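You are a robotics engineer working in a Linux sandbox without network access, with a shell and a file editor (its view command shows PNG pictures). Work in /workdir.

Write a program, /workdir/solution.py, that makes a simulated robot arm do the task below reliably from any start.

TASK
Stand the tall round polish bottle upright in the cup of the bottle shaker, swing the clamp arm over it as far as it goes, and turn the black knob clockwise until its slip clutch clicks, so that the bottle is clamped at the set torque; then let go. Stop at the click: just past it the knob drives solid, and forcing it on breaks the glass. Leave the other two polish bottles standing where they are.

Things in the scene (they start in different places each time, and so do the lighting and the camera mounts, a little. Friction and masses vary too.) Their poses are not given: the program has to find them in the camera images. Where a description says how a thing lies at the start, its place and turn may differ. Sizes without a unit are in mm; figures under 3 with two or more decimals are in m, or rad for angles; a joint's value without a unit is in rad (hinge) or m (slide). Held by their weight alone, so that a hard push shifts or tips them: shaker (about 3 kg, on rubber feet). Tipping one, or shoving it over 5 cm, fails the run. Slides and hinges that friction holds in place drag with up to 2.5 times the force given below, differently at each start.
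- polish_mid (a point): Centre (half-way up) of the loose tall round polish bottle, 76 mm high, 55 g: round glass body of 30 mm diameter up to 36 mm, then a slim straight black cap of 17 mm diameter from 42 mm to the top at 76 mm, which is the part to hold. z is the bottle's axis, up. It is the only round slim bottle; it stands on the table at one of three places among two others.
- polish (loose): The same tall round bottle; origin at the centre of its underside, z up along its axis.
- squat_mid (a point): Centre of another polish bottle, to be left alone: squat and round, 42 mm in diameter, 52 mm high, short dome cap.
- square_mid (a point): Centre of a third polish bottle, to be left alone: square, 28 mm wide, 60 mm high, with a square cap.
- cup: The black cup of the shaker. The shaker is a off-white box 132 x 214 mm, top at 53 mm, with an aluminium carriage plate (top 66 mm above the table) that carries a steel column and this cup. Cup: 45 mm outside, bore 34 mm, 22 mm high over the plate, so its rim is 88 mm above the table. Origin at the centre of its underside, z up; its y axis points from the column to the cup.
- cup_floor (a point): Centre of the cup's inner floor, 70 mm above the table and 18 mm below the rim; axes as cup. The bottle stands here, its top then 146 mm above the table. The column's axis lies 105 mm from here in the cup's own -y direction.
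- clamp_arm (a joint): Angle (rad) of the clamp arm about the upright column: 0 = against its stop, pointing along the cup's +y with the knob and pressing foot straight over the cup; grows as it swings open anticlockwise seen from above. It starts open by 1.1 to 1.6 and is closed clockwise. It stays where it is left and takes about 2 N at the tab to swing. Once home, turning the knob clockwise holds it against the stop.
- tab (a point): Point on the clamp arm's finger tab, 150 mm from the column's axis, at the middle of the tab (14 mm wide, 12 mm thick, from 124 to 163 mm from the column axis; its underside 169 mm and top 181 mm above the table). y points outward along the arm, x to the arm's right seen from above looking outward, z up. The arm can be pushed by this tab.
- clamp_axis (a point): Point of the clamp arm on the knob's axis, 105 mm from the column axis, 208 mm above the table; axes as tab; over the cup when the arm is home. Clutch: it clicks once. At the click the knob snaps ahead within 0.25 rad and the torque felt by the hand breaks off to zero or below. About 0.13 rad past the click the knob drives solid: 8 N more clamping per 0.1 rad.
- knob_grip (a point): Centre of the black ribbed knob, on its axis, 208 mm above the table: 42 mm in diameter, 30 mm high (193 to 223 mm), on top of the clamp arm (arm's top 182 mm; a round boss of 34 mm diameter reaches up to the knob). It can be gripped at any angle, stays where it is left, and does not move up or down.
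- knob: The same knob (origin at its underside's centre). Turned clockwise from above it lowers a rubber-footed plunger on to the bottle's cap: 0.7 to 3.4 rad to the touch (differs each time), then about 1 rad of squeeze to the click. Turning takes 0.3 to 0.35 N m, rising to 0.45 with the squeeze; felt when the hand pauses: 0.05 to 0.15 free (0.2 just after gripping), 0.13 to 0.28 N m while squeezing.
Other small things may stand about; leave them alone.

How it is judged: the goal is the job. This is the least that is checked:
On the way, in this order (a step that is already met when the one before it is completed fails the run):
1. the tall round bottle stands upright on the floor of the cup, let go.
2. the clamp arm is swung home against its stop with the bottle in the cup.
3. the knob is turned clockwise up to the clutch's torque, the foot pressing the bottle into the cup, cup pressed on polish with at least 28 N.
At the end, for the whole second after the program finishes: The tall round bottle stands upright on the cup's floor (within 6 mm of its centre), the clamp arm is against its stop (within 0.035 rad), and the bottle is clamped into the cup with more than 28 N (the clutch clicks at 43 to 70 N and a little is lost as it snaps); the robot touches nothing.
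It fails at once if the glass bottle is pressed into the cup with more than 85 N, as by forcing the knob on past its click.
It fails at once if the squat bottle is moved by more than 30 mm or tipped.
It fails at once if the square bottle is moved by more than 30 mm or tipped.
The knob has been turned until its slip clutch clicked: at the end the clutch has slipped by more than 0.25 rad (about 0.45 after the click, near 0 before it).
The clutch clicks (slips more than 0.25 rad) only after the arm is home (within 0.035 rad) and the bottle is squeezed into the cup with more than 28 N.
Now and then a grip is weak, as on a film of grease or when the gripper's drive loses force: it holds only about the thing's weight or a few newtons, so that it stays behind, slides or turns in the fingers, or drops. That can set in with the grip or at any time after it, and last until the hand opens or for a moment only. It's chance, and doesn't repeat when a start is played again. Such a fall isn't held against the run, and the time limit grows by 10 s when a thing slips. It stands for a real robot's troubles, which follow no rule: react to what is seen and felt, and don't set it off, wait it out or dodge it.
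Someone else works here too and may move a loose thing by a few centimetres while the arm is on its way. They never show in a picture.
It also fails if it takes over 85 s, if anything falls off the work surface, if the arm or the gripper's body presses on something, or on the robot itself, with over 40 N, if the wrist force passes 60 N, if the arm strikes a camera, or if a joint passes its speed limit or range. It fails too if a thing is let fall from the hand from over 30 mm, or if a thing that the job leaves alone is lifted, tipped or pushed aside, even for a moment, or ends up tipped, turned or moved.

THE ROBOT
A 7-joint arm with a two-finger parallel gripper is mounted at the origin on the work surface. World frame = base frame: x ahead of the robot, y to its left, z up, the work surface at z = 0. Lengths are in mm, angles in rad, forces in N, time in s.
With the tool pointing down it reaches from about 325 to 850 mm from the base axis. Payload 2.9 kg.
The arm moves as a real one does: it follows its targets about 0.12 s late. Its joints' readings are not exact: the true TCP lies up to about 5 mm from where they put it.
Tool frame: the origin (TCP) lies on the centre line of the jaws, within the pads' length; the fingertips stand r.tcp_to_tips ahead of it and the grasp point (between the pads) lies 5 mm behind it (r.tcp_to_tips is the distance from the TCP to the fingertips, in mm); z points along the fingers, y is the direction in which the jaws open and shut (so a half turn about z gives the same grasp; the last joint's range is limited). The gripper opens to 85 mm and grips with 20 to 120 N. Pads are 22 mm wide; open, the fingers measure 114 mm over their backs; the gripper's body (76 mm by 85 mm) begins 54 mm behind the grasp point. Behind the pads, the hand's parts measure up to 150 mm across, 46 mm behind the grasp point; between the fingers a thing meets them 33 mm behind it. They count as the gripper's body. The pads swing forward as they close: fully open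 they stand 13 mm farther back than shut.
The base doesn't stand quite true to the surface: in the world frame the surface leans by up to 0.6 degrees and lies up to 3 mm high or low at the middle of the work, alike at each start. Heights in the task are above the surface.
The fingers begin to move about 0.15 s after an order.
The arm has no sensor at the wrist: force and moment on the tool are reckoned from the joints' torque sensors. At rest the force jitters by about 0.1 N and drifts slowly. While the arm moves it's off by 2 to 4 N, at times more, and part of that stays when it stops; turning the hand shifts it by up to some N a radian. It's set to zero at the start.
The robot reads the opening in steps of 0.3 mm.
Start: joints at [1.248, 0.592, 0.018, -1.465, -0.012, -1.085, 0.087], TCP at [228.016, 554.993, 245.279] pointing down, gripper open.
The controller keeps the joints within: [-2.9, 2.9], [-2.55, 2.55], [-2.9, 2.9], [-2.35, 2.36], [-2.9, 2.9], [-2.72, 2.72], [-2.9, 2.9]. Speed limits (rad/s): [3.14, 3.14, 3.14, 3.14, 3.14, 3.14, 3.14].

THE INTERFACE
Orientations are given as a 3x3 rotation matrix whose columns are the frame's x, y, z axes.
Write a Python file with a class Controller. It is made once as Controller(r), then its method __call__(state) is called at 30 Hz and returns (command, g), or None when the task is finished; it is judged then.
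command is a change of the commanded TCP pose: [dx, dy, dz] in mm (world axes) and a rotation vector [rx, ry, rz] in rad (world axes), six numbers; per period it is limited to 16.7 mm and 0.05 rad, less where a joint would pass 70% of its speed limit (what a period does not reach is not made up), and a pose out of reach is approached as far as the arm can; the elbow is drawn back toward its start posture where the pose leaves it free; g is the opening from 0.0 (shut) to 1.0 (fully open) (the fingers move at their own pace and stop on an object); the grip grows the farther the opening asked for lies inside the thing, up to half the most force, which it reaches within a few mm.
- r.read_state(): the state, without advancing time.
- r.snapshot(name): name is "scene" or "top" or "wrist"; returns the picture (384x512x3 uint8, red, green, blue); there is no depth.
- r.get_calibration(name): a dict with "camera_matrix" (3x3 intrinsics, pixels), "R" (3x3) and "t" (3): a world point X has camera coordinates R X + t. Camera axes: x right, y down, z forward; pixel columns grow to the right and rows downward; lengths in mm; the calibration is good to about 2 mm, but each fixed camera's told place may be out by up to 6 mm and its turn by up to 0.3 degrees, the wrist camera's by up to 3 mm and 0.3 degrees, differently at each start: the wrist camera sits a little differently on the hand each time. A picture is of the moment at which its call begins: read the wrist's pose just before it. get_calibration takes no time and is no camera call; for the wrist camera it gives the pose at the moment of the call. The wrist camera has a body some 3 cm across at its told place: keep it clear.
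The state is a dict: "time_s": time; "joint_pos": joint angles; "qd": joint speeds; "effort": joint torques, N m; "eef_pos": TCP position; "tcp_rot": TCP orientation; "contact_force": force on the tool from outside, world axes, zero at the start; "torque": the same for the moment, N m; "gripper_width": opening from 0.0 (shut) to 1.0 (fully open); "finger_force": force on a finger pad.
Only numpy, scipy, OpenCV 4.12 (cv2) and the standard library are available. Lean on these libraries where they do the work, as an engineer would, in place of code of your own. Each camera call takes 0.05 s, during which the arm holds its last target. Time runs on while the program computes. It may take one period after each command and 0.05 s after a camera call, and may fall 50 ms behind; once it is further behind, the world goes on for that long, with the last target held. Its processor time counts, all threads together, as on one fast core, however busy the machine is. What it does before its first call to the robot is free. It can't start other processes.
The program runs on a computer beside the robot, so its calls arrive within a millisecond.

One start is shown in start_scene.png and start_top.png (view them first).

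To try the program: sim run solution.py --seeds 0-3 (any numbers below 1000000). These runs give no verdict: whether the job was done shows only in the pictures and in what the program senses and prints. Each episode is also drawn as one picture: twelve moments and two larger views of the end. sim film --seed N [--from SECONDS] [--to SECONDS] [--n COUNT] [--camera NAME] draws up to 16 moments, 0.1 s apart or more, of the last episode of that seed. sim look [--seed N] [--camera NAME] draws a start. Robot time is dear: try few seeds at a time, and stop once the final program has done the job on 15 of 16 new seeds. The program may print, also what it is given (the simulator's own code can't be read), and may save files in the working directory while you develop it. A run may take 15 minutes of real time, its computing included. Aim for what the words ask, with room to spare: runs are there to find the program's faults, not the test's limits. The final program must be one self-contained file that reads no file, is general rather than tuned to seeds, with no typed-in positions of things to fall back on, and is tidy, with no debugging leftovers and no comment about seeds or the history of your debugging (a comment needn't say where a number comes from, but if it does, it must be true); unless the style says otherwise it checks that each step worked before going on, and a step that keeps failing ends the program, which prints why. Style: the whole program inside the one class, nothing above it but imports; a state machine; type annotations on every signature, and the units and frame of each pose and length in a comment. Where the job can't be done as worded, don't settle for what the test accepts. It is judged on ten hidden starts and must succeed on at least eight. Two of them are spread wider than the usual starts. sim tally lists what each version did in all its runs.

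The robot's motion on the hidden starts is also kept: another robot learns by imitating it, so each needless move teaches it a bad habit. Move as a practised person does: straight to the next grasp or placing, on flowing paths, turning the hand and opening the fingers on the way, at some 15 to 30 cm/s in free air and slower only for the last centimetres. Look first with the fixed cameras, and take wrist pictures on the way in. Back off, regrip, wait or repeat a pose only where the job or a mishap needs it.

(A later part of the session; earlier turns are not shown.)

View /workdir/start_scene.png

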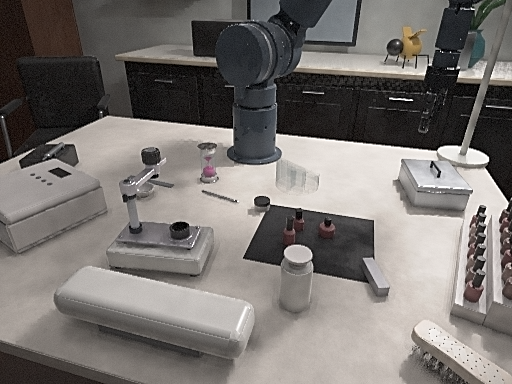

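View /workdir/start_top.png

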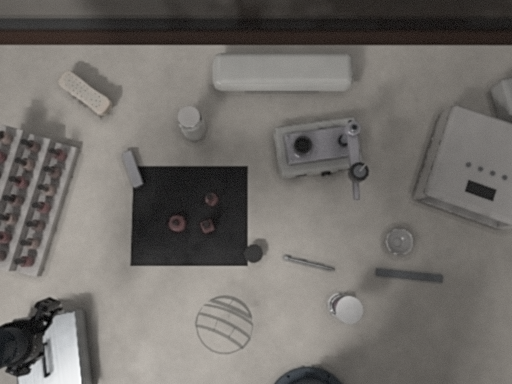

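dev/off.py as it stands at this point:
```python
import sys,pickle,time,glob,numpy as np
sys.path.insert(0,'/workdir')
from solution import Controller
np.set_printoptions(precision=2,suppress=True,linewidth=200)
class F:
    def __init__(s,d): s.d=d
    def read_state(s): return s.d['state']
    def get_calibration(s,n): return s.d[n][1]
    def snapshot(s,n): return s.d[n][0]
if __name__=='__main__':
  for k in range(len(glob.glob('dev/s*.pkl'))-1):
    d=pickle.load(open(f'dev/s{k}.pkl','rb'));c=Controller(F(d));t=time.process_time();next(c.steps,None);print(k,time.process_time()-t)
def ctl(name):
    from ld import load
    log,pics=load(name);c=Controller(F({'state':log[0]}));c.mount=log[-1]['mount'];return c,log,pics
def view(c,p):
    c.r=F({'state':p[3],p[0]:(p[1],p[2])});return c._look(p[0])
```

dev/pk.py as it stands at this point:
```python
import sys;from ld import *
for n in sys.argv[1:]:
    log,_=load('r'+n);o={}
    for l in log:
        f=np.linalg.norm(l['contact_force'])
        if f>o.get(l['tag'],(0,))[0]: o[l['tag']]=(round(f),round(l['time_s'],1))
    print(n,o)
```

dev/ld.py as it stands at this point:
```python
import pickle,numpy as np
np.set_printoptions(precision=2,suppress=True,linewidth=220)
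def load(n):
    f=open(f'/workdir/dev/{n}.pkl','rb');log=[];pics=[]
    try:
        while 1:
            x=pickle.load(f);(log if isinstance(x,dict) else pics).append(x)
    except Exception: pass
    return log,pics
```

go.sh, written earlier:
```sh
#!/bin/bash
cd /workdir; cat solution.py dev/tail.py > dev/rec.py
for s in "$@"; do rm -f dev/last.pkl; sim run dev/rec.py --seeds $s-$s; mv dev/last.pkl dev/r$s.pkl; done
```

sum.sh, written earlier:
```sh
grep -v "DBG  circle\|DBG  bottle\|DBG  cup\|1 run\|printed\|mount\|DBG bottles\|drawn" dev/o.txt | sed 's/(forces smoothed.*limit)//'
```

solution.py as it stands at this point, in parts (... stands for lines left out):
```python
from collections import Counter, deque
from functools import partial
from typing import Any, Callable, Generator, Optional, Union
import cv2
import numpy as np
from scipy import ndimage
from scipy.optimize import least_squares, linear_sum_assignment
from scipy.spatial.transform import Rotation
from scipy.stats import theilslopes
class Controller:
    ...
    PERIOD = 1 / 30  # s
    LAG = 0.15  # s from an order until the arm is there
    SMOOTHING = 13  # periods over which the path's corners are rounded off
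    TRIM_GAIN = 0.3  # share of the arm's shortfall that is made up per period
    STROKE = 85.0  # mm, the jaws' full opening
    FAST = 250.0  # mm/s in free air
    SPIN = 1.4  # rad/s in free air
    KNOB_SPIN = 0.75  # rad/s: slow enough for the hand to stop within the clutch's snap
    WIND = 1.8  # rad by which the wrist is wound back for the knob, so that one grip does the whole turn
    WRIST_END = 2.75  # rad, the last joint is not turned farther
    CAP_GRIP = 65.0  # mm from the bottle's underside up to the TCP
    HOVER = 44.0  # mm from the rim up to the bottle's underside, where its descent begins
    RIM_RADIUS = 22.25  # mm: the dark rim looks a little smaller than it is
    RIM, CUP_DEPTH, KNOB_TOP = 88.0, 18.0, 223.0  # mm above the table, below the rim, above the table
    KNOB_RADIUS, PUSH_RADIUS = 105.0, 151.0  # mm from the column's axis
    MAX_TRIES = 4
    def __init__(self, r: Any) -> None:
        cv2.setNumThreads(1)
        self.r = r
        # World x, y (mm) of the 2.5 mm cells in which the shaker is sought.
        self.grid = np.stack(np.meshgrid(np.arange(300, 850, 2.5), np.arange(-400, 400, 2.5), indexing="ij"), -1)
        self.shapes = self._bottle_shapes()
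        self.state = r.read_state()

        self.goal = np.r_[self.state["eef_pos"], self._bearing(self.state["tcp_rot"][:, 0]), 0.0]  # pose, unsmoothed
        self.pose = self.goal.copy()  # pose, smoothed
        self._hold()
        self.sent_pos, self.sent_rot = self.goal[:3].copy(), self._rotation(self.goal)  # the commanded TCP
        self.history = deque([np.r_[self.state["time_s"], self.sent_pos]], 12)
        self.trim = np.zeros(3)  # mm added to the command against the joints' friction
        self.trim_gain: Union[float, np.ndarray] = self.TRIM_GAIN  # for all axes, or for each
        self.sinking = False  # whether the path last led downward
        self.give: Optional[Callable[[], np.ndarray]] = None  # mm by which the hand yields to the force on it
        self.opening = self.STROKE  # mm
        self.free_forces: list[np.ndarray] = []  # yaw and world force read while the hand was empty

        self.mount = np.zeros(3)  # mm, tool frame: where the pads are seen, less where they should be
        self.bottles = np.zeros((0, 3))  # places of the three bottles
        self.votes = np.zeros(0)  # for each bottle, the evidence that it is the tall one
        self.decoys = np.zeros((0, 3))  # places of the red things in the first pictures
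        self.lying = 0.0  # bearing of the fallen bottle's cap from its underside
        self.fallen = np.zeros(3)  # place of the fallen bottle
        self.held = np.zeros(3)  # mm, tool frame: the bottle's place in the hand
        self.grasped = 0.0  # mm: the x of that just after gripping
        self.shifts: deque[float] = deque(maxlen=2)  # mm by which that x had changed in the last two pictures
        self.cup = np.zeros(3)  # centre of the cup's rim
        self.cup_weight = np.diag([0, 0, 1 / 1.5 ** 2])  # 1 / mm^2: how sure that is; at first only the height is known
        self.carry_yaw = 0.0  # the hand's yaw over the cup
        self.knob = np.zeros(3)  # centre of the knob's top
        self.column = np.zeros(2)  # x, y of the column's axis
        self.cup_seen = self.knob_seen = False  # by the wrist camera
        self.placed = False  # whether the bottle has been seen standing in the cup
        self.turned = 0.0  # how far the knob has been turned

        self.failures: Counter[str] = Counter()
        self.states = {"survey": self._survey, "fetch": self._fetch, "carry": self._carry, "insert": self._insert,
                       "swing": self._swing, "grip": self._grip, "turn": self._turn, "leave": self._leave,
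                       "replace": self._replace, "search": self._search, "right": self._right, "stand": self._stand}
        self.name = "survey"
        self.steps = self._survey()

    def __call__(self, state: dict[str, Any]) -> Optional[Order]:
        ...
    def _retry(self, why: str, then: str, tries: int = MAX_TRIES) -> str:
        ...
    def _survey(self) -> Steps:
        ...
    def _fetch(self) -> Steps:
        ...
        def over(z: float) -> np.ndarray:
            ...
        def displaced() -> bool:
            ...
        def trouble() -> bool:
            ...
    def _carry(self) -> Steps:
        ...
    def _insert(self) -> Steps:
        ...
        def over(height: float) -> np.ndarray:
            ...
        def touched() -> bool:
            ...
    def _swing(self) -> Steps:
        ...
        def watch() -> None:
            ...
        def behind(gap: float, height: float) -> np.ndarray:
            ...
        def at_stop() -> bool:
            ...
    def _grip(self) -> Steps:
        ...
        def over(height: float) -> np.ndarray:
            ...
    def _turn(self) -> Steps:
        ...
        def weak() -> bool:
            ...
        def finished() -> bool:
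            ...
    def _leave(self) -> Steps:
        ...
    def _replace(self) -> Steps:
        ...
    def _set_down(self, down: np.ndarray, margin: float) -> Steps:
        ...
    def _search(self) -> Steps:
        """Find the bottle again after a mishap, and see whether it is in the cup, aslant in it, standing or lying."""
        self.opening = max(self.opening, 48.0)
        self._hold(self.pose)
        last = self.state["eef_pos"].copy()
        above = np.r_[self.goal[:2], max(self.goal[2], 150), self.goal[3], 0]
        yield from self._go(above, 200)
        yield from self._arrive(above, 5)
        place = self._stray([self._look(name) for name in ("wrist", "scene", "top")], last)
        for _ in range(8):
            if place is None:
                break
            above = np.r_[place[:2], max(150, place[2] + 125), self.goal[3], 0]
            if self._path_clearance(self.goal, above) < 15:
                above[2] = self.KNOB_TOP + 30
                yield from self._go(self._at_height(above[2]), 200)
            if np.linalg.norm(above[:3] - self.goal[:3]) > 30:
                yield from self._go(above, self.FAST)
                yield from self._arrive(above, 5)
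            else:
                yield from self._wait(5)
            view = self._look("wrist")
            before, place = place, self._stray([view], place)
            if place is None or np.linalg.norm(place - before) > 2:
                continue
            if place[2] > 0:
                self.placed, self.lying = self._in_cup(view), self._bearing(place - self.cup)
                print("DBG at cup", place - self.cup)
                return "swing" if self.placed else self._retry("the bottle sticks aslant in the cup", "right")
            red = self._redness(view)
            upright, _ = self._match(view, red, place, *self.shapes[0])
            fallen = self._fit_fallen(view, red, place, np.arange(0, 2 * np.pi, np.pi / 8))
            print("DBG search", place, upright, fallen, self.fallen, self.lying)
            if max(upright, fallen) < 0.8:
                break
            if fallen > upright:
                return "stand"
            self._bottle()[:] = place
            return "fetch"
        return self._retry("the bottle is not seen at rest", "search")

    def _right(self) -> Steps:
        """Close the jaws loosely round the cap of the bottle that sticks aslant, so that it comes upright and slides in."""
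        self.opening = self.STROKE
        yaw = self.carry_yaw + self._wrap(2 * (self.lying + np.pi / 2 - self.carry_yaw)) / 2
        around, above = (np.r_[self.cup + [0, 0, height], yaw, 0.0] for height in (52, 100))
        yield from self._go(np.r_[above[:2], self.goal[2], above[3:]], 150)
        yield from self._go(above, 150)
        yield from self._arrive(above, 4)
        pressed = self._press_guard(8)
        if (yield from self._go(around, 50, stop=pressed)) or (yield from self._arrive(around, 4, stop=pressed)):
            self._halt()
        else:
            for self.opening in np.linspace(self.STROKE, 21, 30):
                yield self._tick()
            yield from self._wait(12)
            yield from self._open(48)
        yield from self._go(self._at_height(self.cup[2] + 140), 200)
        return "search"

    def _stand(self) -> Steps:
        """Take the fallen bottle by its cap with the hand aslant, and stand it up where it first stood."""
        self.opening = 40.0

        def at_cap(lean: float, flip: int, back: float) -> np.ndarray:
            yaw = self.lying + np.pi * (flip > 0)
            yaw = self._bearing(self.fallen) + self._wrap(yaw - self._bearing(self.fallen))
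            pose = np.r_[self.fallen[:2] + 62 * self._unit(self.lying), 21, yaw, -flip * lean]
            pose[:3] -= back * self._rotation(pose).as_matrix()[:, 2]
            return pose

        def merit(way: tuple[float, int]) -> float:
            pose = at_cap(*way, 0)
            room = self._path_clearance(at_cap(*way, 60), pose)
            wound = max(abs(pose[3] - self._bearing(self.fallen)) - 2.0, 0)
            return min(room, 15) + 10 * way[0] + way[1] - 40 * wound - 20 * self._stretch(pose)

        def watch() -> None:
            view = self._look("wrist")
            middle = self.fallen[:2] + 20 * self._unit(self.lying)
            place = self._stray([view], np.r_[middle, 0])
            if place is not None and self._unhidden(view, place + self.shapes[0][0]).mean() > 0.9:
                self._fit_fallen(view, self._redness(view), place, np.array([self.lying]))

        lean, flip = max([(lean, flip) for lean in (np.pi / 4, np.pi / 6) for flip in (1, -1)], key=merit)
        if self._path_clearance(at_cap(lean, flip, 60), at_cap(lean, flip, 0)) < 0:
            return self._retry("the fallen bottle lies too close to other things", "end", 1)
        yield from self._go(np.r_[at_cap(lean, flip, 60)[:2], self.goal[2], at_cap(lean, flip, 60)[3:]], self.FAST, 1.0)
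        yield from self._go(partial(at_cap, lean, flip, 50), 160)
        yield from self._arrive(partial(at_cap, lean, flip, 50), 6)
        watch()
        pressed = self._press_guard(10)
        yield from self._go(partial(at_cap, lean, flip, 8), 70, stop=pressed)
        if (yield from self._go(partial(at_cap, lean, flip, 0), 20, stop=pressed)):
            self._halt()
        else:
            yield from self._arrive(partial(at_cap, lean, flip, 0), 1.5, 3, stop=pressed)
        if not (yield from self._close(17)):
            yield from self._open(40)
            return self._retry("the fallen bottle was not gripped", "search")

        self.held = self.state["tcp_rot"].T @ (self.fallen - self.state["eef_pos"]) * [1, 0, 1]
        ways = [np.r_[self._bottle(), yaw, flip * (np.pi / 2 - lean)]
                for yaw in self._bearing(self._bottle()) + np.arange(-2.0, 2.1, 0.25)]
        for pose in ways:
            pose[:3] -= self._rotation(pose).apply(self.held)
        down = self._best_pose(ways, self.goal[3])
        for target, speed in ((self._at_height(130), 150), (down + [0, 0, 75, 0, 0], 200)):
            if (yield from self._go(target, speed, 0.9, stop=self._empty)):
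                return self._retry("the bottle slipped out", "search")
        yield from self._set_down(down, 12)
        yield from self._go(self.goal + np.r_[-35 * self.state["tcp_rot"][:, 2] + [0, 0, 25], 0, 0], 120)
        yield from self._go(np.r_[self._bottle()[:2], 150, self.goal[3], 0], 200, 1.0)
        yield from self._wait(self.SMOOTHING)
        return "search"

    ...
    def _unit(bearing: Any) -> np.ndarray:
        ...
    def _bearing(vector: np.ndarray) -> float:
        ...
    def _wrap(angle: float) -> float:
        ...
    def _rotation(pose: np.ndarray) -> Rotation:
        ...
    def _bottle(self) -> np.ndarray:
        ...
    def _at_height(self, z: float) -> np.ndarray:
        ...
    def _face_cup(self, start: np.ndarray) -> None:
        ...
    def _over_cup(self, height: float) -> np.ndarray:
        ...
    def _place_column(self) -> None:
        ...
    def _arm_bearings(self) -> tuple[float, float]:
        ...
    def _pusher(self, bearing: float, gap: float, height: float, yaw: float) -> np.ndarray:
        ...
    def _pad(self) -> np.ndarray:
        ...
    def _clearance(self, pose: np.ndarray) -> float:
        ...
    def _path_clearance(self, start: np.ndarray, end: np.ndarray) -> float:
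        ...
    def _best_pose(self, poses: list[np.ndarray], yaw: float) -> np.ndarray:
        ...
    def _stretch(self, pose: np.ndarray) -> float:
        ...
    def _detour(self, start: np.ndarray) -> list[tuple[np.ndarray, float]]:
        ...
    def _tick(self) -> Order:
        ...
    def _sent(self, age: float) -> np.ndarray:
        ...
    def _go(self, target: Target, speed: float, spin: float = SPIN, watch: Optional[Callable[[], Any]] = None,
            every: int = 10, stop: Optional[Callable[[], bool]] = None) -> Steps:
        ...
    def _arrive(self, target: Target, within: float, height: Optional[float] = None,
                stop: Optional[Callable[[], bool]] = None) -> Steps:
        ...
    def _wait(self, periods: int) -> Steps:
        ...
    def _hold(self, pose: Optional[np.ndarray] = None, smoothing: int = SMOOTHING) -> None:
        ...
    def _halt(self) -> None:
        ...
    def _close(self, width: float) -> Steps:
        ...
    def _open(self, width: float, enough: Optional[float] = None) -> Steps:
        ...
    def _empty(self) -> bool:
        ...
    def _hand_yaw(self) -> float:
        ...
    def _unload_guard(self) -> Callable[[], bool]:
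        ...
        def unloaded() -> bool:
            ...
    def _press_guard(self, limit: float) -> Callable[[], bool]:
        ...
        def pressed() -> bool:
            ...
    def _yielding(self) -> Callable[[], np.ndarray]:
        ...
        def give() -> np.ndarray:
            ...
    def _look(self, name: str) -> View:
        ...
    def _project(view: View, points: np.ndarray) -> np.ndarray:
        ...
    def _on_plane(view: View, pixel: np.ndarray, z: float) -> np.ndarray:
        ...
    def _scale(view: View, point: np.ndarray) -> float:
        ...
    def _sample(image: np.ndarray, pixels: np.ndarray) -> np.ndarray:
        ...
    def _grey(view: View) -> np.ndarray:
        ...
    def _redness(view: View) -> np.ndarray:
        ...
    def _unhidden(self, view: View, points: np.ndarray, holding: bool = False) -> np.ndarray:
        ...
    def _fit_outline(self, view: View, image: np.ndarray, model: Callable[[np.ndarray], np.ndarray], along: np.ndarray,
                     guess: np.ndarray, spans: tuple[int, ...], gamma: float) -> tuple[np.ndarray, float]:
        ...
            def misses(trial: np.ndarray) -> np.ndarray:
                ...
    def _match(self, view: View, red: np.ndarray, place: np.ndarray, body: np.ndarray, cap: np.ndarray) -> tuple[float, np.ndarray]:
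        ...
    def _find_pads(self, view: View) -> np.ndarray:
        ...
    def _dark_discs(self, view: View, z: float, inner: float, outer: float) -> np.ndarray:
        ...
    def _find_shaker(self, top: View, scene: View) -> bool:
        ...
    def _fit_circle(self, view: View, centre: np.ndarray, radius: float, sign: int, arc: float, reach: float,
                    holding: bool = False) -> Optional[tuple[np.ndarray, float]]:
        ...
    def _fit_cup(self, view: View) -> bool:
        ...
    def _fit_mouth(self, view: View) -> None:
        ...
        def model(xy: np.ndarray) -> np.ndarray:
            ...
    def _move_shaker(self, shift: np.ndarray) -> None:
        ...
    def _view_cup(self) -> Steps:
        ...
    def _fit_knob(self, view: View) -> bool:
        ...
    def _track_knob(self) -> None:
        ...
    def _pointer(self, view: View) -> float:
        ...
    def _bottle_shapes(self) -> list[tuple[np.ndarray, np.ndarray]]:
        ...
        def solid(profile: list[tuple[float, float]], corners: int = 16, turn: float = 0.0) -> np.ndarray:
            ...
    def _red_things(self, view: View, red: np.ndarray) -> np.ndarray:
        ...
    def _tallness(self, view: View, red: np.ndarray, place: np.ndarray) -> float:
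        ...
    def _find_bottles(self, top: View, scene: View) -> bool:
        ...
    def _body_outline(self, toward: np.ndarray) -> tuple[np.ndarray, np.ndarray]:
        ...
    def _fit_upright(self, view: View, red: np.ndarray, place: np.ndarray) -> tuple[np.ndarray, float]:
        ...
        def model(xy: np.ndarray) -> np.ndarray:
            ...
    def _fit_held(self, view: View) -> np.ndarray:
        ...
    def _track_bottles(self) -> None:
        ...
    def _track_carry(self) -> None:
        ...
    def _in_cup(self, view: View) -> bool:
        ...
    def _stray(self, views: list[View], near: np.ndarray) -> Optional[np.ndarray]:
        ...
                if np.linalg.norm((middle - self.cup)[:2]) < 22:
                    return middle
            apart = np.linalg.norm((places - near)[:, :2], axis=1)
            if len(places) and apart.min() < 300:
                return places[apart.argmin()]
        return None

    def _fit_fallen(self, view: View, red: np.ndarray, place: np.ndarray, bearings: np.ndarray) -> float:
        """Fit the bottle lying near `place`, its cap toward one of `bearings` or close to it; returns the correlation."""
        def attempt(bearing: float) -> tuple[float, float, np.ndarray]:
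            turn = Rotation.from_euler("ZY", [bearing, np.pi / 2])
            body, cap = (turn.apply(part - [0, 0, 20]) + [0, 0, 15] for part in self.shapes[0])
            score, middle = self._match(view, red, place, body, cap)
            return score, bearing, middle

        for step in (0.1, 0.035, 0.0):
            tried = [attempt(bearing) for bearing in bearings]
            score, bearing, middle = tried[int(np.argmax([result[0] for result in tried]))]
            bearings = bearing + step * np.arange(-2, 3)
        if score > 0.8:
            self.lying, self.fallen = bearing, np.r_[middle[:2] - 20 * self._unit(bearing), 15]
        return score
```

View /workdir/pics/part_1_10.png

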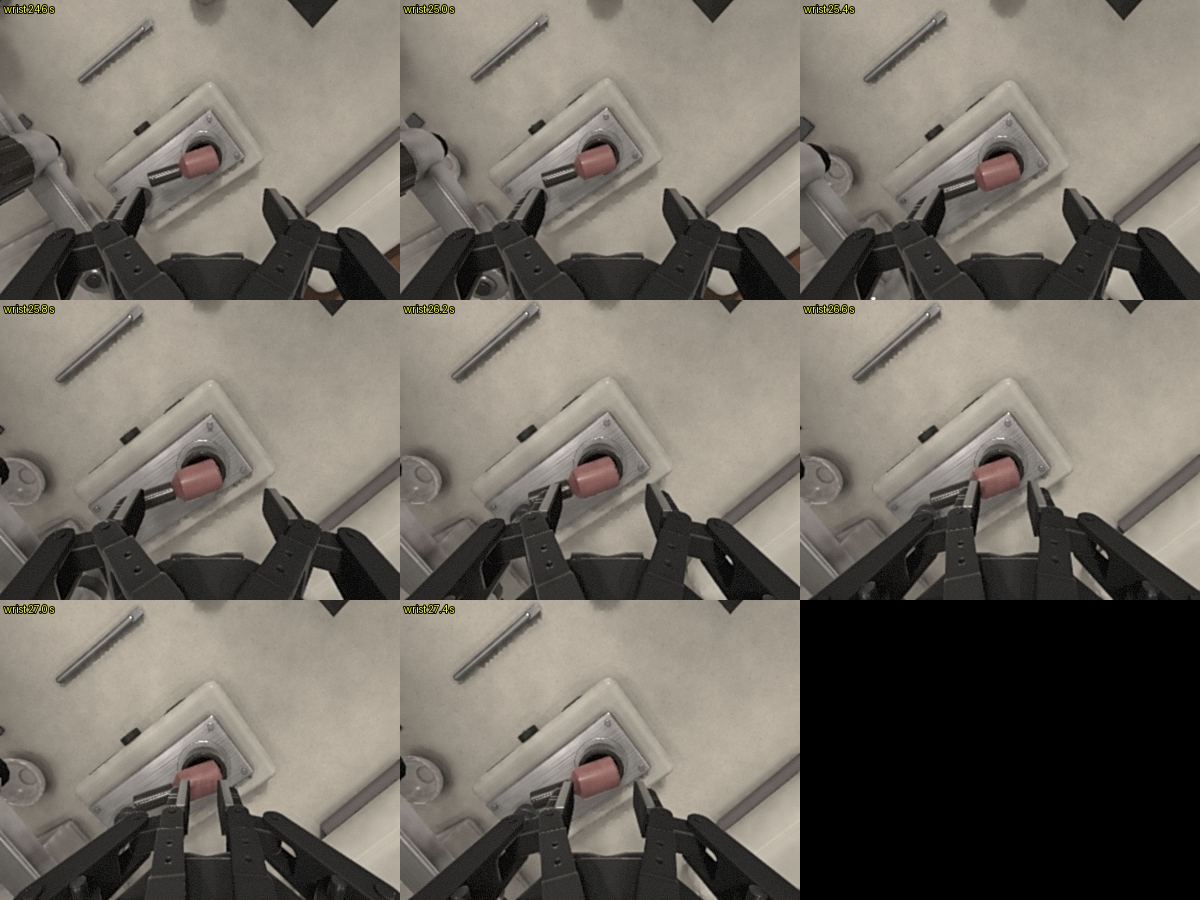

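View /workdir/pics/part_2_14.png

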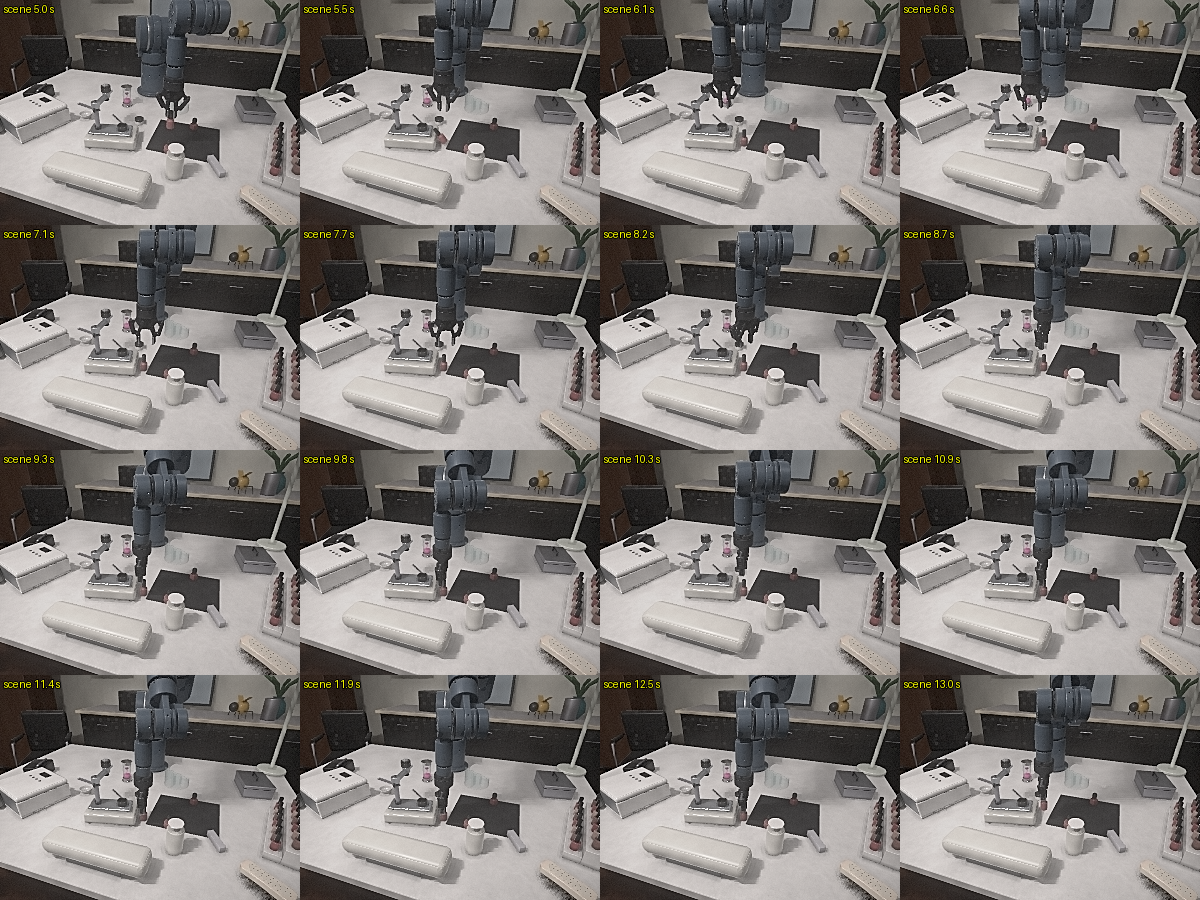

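```bash
cd /workdir && grep -n "DBG  bottle\|DBG search\|trying" dev/o.txt | sed -n 1,30p | cut -c1-120; python3 - <<'E'
s=open('solution.py').read()
def rep(a,b):
    global s
    assert s.count(a)==1,(s.count(a),a);s=s.replace(a,b)
def cut(a,b,new):
    global s
    i=s.index(a);j=s.index(b,i) if b else len(s);s=s[:i]+new+s[j:]
cut('    def _right(','    def _stand(','')
rep(' "right": self._right,','')
cut('            if place[2] > 0:\n','            if max(upright','''            if place[2] > 0 and self._in_cup(view):
                self.placed = True
                return "swing"
            red = self._redness(view)
            upright = self._match(view, red, place, *self.shapes[0])[0] if place[2] == 0 else 0.0
            fallen = self._fit_fallen(view, red, place, np.arange(0, 2 * np.pi, np.pi / 8))
            print("DBG search", place, upright, fallen, self.fallen, self.lying, self.slant)
''')
rep('''        self.fallen = np.zeros(3)''','''        self.slant = 0.0  # its angle from upright
        self.axis = np.zeros(3)  # its direction toward the cap
        self.fallen = np.zeros(3)''')
rep('np.r_[self.fallen[:2] + 62 * self._unit(self.lying), 21, yaw, -flip * lean]','np.r_[self.fallen + 62 * self.axis + [0, 0, 6], yaw, -flip * lean]')
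rep('''            middle = self.fallen[:2] + 20 * self._unit(self.lying)
            place = self._stray([view], np.r_[middle, 0])
''','''            place = self._stray([view], self.fallen + 20 * self.axis)
''')
rep('''        lean, flip = max([(lean, flip) for lean in (np.pi / 4, np.pi / 6) for flip in (1, -1)], key=merit)
''','''        leans = np.maximum(self.slant - np.radians([45, 60]), 0)
        lean, flip = max([(lean, flip) for lean in leans for flip in (1, -1)], key=merit)
''')
rep('flip * (np.pi / 2 - lean)]','flip * (self.slant - lean)]')
rep('''        for target, speed in ((self._at_height(130), 150), (down + [0, 0, 75, 0, 0], 200)):
''','''        lifted = self._at_height(self.goal[2] + 100)
        for target, speed in ((lifted, 150), (np.r_[down[:2], max(lifted[2], down[2] + 75), down[3:]], 200)):
''')
cut('    def _fit_fallen(',None,'''    def _fit_fallen(self, view: View, red: np.ndarray, place: np.ndarray, bearings: np.ndarray) -> float:
        """Fit the bottle that lies near `place`, or sticks aslant in the cup there; returns the correlation.

        Its cap points toward one of `bearings` or close to it.
        """
        middle, slants = (place, np.arange(0.4, 1.25, 0.12)) if place[2] > 0 else (place + [0, 0, 15], [np.pi / 2])

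        def attempt(bearing: float, slant: float) -> tuple[float, float, float, np.ndarray]:
            turn = Rotation.from_euler("ZY", [bearing, slant])
            score, found = self._match(view, red, middle, *(turn.apply(part - [0, 0, 20]) for part in self.shapes[0]))
            return score, bearing, slant, found

        for step in (0.1, 0.035, 0.0):
            tried = [attempt(bearing, slant) for bearing in bearings for slant in slants]
            score, bearing, slant, found = tried[int(np.argmax([result[0] for result in tried]))]
            bearings = bearing + step * np.arange(-2, 3)
        if score > 0.8:
            self.lying, self.slant = bearing, slant
            self.axis = Rotation.from_euler("ZY", [bearing, slant]).apply([0, 0, 1])
            self.fallen = found - 20 * self.axis
        return score
''')
open('solution.py','w').write(s)
E
cat > dev/h8.py <<'E'
from off import *
import cv2
c,log,pics=ctl('r10');c.cup=np.array([607.5,-63.1,88.2]);c.bottles=np.zeros((3,3));c.votes=np.zeros(3);o=[]
for p in [p for p in pics if p[0]=='wrist' and p[3]['time_s']>20][:10]:
    v=view(c,p);s=c._stray([v],c.cup);t=time.time();sc=c._fit_fallen(v,c._redness(v),s,np.arange(0,6.28,np.pi/8));print(round(sc,2),round(c.lying,2),round(c.slant,2),c.fallen-c.cup,round(time.time()-t,2))
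    W=160;m=c._project(v,s);im=cv2.resize(cv2.getRectSubPix(p[1][:,:,::-1].copy(),(W,W),tuple(m)),(320,320))
    for d in (0,42,62,76): cv2.circle(im,tuple(((c._project(v,c.fallen+d*c.axis)-m+W/2)*2).astype(int)),2,(0,255,0),-1)
    o.append(im)
cv2.imwrite('dev/m.png',np.vstack([np.hstack(o[:5]),np.hstack(o[5:])]))
E
python3 dev/h8.py
```

View /workdir/dev/m.png

```text
7:    DBG  bottle [566.4 304.3] 0.64 [-0.03 -0.01 -0.12] [355.8 458.8 202.1]
8:    DBG  bottle [567.1 304.2] 0.69 [-0.03  0.01 -0.18] [416.5 407.5 178.5]
9:    DBG  bottle [567.2 304.1] 0.75 [-0.09  0.05 -0.18] [484.2 363.6 160.1]
10:    DBG  bottle [566.5 305. ] 0.73 [-0.15  0.09 -0.18] [548.1 323.2 143.6]
11:    DBG  bottle [566.9 305.3] 0.77 [-0.15  0.13 -0.18] [566.3 303.4 129.4]
12:    DBG  bottle [566.7 305.3] 0.71 [-0.15  0.18 -0.18] [571.3 308.9 110.5]
13:    DBG  bottle [566.8 305.2] 0.75 [-0.15  0.18 -0.18] [566.8 304.4  70.7]
14:    DBG  bottle [567.2 304.3] 0.67 [-0.15  0.18 -0.18] [566.1 303.9  61.1]
18:    DBG  bottle [596.2 142.4] 0.49 [-0.15  0.18 -0.18] [582.  145.1 180.4]
22:    5.8 s: the bottle slipped out; trying again
23:    DBG search [593.25496294 134.93317076   0.        ] 0.9240880012512207 0.7475754618644714 [0. 0. 0.] 0.0
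24:    DBG  bottle [588.9 134.6] 0.58 [-0.15  0.18 -0.18] [591.8 143.9 146.7]
25:    DBG  bottle [588.8 134.4] 0.58 [-0.15  0.18 -0.18] [591.2 140.7 142.2]
26:    DBG  bottle [586.  126.2] 0.63 [-0.15  0.18 -0.18] [589.9 138.  140.6]
27:    DBG  bottle [588.9 125.7] 0.63 [-0.15  0.18 -0.18] [588.8 134.3 136.5]
28:    DBG  bottle [590.4 126.7] 0.6 [-0.15  0.18 -0.18] [588.2 127.9 131.2]
29:    DBG  bottle [590.9 127. ] 0.5 [-0.15  0.18 -0.18] [587.8 121.5 111.8]
30:    DBG  bottle [589.8 133.6] 0.62 [-0.15  0.18 -0.18] [582.7 125.3  69.6]
31:    9.8 s: the bottle was not where expected; trying again
32:    DBG  bottle [590.5 126.3] 0.6 [-0.15  0.18 -0.18] [589.8 127.  116.9]
33:    DBG  bottle [590.8 126. ] 0.58 [-0.15  0.18 -0.18] [589.9 132.8 129.3]
34:    DBG  bottle [590.9 125.2] 0.48 [-0.15  0.18 -0.18] [592.9 132.9 110.9]
35:    DBG  bottle [589.9 133.7] 0.56 [-0.15  0.18 -0.18] [589.8 126.9  70.7]
36:    DBG  bottle [589.  133.3] 0.68 [-0.15  0.18 -0.18] [588.6 133.2  66. ]
37:    DBG  bottle [588.4 132.9] 0.63 [-0.15  0.18 -0.18] [587.8 132.8  65.7]
39:    DBG  bottle [584.3 132.2] 0.71 [-0.15  0.18 -0.18] [584.6 132.5  66.1]
41:    DBG  bottle [590.1 133.8] 0.59 [-0.15  0.18 -0.18] [590.1 133.9 114.7]
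43:    DBG  bottle [592.5 131.6] 0.51 [-0.15  0.18 -0.18] [591.8 131.7 145.9]
46:    DBG  bottle [591.4 121. ] 0.66 [-0.15  0.18 -0.18] [591.4 120.9 158.2]
48:    DBG  bottle [594.7 106.1] 0.71 [-0.15  0.18 -0.18] [593.9 106.3 168.7]
0.95 4.09 1.24 [ 6.89 11.27  7.5 ] 2.05
0.95 1.04 1.24 [-11.  -17.3   7.5] 1.83
0.96 1.14 1.24 [ -9.68 -18.81   7.5 ] 1.9
0.96 1.28 1.24 [ -8.22 -20.48   7.5 ] 1.85
0.95 1.51 1.12 [ -3.01 -19.65   5.29] 1.81
0.95 1.04 1.24 [-11.35 -17.37   7.5 ] 1.78
0.96 1.18 1.24 [ -9.9  -19.02   7.5 ] 2.13
0.96 1.14 1.24 [-10.96 -18.79   7.5 ] 1.81
0.96 1.18 1.24 [ -9.95 -18.81   7.5 ] 1.78
0.96 1.14 1.24 [-11.02 -18.74   7.5 ] 1.75
```

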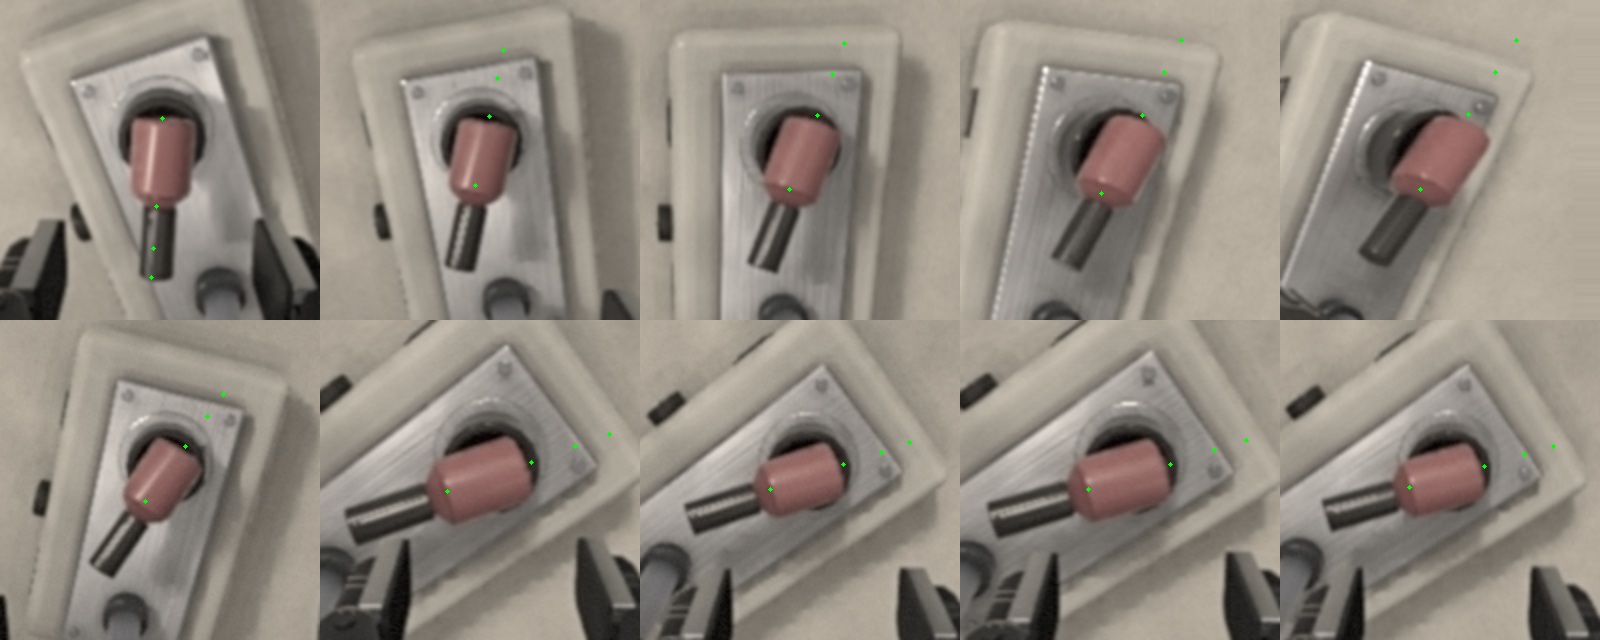

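```bash
cd /workdir && python3 - <<'E'
s=open('solution.py').read()
i=s.index('        middle, slants = (place');
s=s[:i]+'''        middle, slants = (place, np.arange(0.5, 1.55, 0.125)) if place[2] > 0 else (place + [0, 0, 15], [np.pi / 2])
        shade = np.log(self._grey(view) + 20)
        strips = np.array([[(0, y, z) for z in range(28, 53, 4)] for y in (0, -14, 14)])  # mm from the middle: the cap, and beside it

        def attempt(bearing: float, slant: float) -> tuple[float, float, float, float, np.ndarray]:
            turn = Rotation.from_euler("ZY", [bearing, slant]).as_matrix().T
            score, found = self._match(view, red, middle, *((part - [0, 0, 20]) @ turn for part in self.shapes[0]))
            cap, left, right = self._sample(shade, self._project(view, found + strips @ turn))
            dark = np.clip(np.minimum(left, right) - cap, 0, 0.4).mean()  # the red body alone looks much the same end for end
            return score + 0.2 * dark, score, bearing, slant, found

        for step, stride in ((0.13, 4), (0.04, 1), (0.0, 1)):
            tried = [attempt(bearing, slant) for bearing in bearings for slant in slants[::stride]]
            _, score, bearing, slant, found = tried[int(np.argmax([result[0] for result in tried]))]
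            bearings = bearing + step * np.arange(-1, 2)
        if score > 0.8:
            self.lying, self.slant = bearing, slant
            self.axis = Rotation.from_euler("ZY", [bearing, slant]).apply([0, 0, 1])
            self.fallen = found - 20 * self.axis
        return score
'''
open('solution.py','w').write(s)
E
python3 dev/h8.py
```

```text
0.95 4.15 1.25 [ 6.02 11.94  7.69] 1.0
0.95 4.15 1.25 [ 6.21 11.59  7.69] 0.91
0.96 4.23 1.38 [ 4.86 13.31 10.11] 0.93
0.96 4.28 1.38 [ 4.63 12.59 10.11] 0.95
0.95 4.19 1.25 [6.07 8.88 7.69] 0.95
0.95 4.15 1.25 [ 6.29 11.69  7.69] 0.89
0.96 4.23 1.38 [ 4.44 12.96 10.11] 1.07
0.96 4.23 1.38 [ 4.41 13.09 10.11] 0.95
0.96 4.23 1.38 [ 4.45 12.99 10.11] 1.04
0.96 4.23 1.38 [ 4.48 13.12 10.11] 0.97
```

```bash
cd /workdir && echo aslant weak1.6 > dev/faults; dev/go.sh 10 > dev/o.txt; sh dev/sum.sh | grep -v "held\|mouth"; python3 dev/pk.py 10; echo drop0.7 > dev/faults;  dev/go.sh 15 > dev/o.txt; sh dev/sum.sh| grep -v "held\|mouth"; python3 dev/pk.py 15; ls -t pics | head -2
```

```text
seed 10: ran (14.29 s, 0.21 s of it while the program computed)
  peaks : {'wrist_N': 13.53, 'joint_speed': 0.29}
    DBG shaker [602.5 -65.   88. ] [ 485.  -122.5  223. ] 1.3283225 (1.3534178392629084, 2.6983764314632737)
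    FAULT aslant 7.3
    DBG floor [  0.1  -0.2 -14. ] [607.3 -63.1  88.4] [-1.  -0.7  7.3] [0. 0.]
    DBG  in cup 0.64 [-4.5 -5.6  0. ]
    DBG  in cup 0.63 [-2.8 -4.6  0. ]
    DBG  in cup 0.68 [ 1.3 -4.4  0. ]
    DBG  in cup 0.73 [ 3.2 -4.2  0. ]
    11.2 s: the bottle is not seen standing in the cup; trying again
    DBG  in cup 0.65 [-2.  -4.5  0. ]
    DBG search [603.62187304 -66.20097433 102.36505542] 0.0 0.9520461559295654 [614.60744938 -51.81258505  96.05860818] 4.096990816987241 1.25
    12.8 s: the fallen bottle lies too close to other things; giving up
10 {'fetch': (5, 1.9), 'carry': (5, 6.8), 'insert': (14, 9.4), 'swing': (4, 10.0), 'search': (4, 11.8), 'end': (1, 12.8)}
seed 15: ran (8.45 s, 0.08 s of it while the program computed)
  peaks : {'wrist_N': 6.9, 'joint_speed': 0.19}
    DBG shaker [585. -40.  88.] [465.  -97.5 223. ] 1.5397997 (1.331386824020234, 2.7038907665410865)
    FAULT drop0.7 4.5
    5.3 s: the bottle slipped out; trying again
    DBG search [390.90575973 212.03042287   0.        ] 0.7719206213951111 0.9447716474533081 [397.77024017 192.41587562  15.        ] 2.0034954084936207 1.5707963267948966
    7.1 s: the fallen bottle lies too close to other things; giving up
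15 {'fetch': (5, 1.1), 'carry': (9, 3.8), 'search': (4, 6.0), 'end': (2, 7.1)}
film_41_15.png
film_40_10.png
```

```bash
cd /workdir && grep "DBG bottles" dev/o.txt; python3 - <<'E'
import sys;sys.path.insert(0,'dev')
from ld import *
import cv2
p=load('r15')[1];q=load('r10')[1]
cv2.imwrite('dev/m.png',np.hstack([p[-1][1],[x for x in p if x[0]=='top'][-1][1],q[-1][1]])[...,::-1])
E
```

View /workdir/dev/m.png

```text
    DBG bottles [[581.0, 308.0], [400.0, 314.0], [387.0, 195.0]] [-0.03  -0.009  0.013]
```

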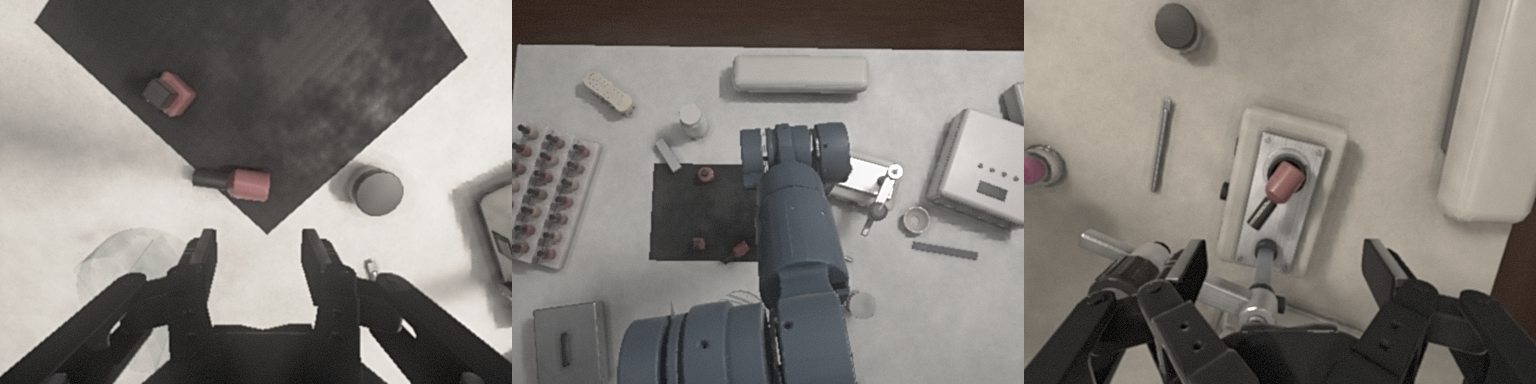

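```bash
cd /workdir && sed -i 's/np.radians(\[45, 60\])/np.radians([45, 60, 75])/' solution.py && sed -i 's/s.held + \[-3, 0, 16\]/s.held + [0, 3.5, 16]/' dev/tail.py && echo aslant weak1.6 > dev/faults; dev/go.sh 10 > dev/o.txt; sh dev/sum.sh | grep -v "held\|mouth"; python3 dev/pk.py 10; echo drop0.7 weak1.3 > dev/faults;  dev/go.sh 15 > dev/o.txt; sh dev/sum.sh| grep -v "held\|mouth"; python3 dev/pk.py 15; ls -t pics | head -2
```

```text
seed 10: ran (26.78 s, 0.08 s of it while the program computed)
  peaks : {'wrist_N': 16.29, 'joint_speed': 0.37}
    DBG shaker [602.5 -65.   88. ] [ 485.  -122.5  223. ] 1.3283225 (1.3534178392629084, 2.6983764314632737)
    FAULT aslant 6.5
    DBG floor [ -0.2  -1.  -13.9] [607.5 -63.1  88.2] [-3.1  0.3 10.1] [0. 0.]
    DBG  in cup 0.87 [-0.5 -0.9 -0. ]
    DBG stop True 1.37 2.6 1.34 1.39
    DBG home 0.02
    FAULT weak1.6 18.3
    DBG turned 0.84 False snap -0.116 ahead -0.137 q7 -0.81
    20.0 s: the knob needs a new grip; trying again
    DBG turned 3.90 True snap 0.209 ahead 0.193 q7 1.81
    done: the clutch clicked after 3.9 rad
10 {'fetch': (6, 4.2), 'carry': (5, 6.2), 'insert': (17, 8.7), 'swing': (9, 13.5), 'grip': (9, 13.7), 'turn': (17, 20.8), 'leave': (3, 25.2), 'end': (2, 25.4)}
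seed 15: ran (45.93 s, 0.11 s of it while the program computed)
  peaks : {'wrist_N': 23.32, 'joint_speed': 0.43}
    DBG shaker [585. -40.  88.] [465.  -97.5 223. ] 1.5397997 (1.331386824020234, 2.7038907665410865)
    FAULT drop0.7 4.5
    5.4 s: the bottle slipped out; trying again
    DBG search [391.58977089 211.27665121   0.        ] 0.7728374004364014 0.9451451897621155 [398.45369716 191.66176753  15.        ] 2.0034954084936207 1.5707963267948966
    DBG search [395.58304335 199.74362373   0.        ] 0.94833904504776 0.7836683988571167 [398.41373921 192.97903503  15.        ] 2.0434954084936208 1.5707963267948966
    DBG floor [  0.2   0.1 -15.2] [591.6 -48.8  87.6] [-0.7  0.8 11.4] [0. 0.]
    DBG  in cup 0.91 [-1.6 -2.4 -0. ]
    DBG stop True 0.9 1.9 1.31 1.38
    DBG home 0.007
    FAULT weak1.3 36.8
    DBG turned 0.58 False snap -0.129 ahead -0.170 q7 -1.04
    38.9 s: the knob needs a new grip; trying again
    DBG turned 3.83 True snap 0.162 ahead 0.148 q7 1.76
    done: the clutch clicked after 3.8 rad
15 {'fetch': (5, 1.9), 'carry': (9, 3.9), 'search': (4, 5.9), 'stand': (16, 11.7), 'insert': (17, 27.2), 'swing': (11, 30.4), 'grip': (8, 32.4), 'turn': (24, 39.7), 'leave': (4, 44.3), 'end': (2, 44.6)}
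film_43_15.png
film_42_10.png
```

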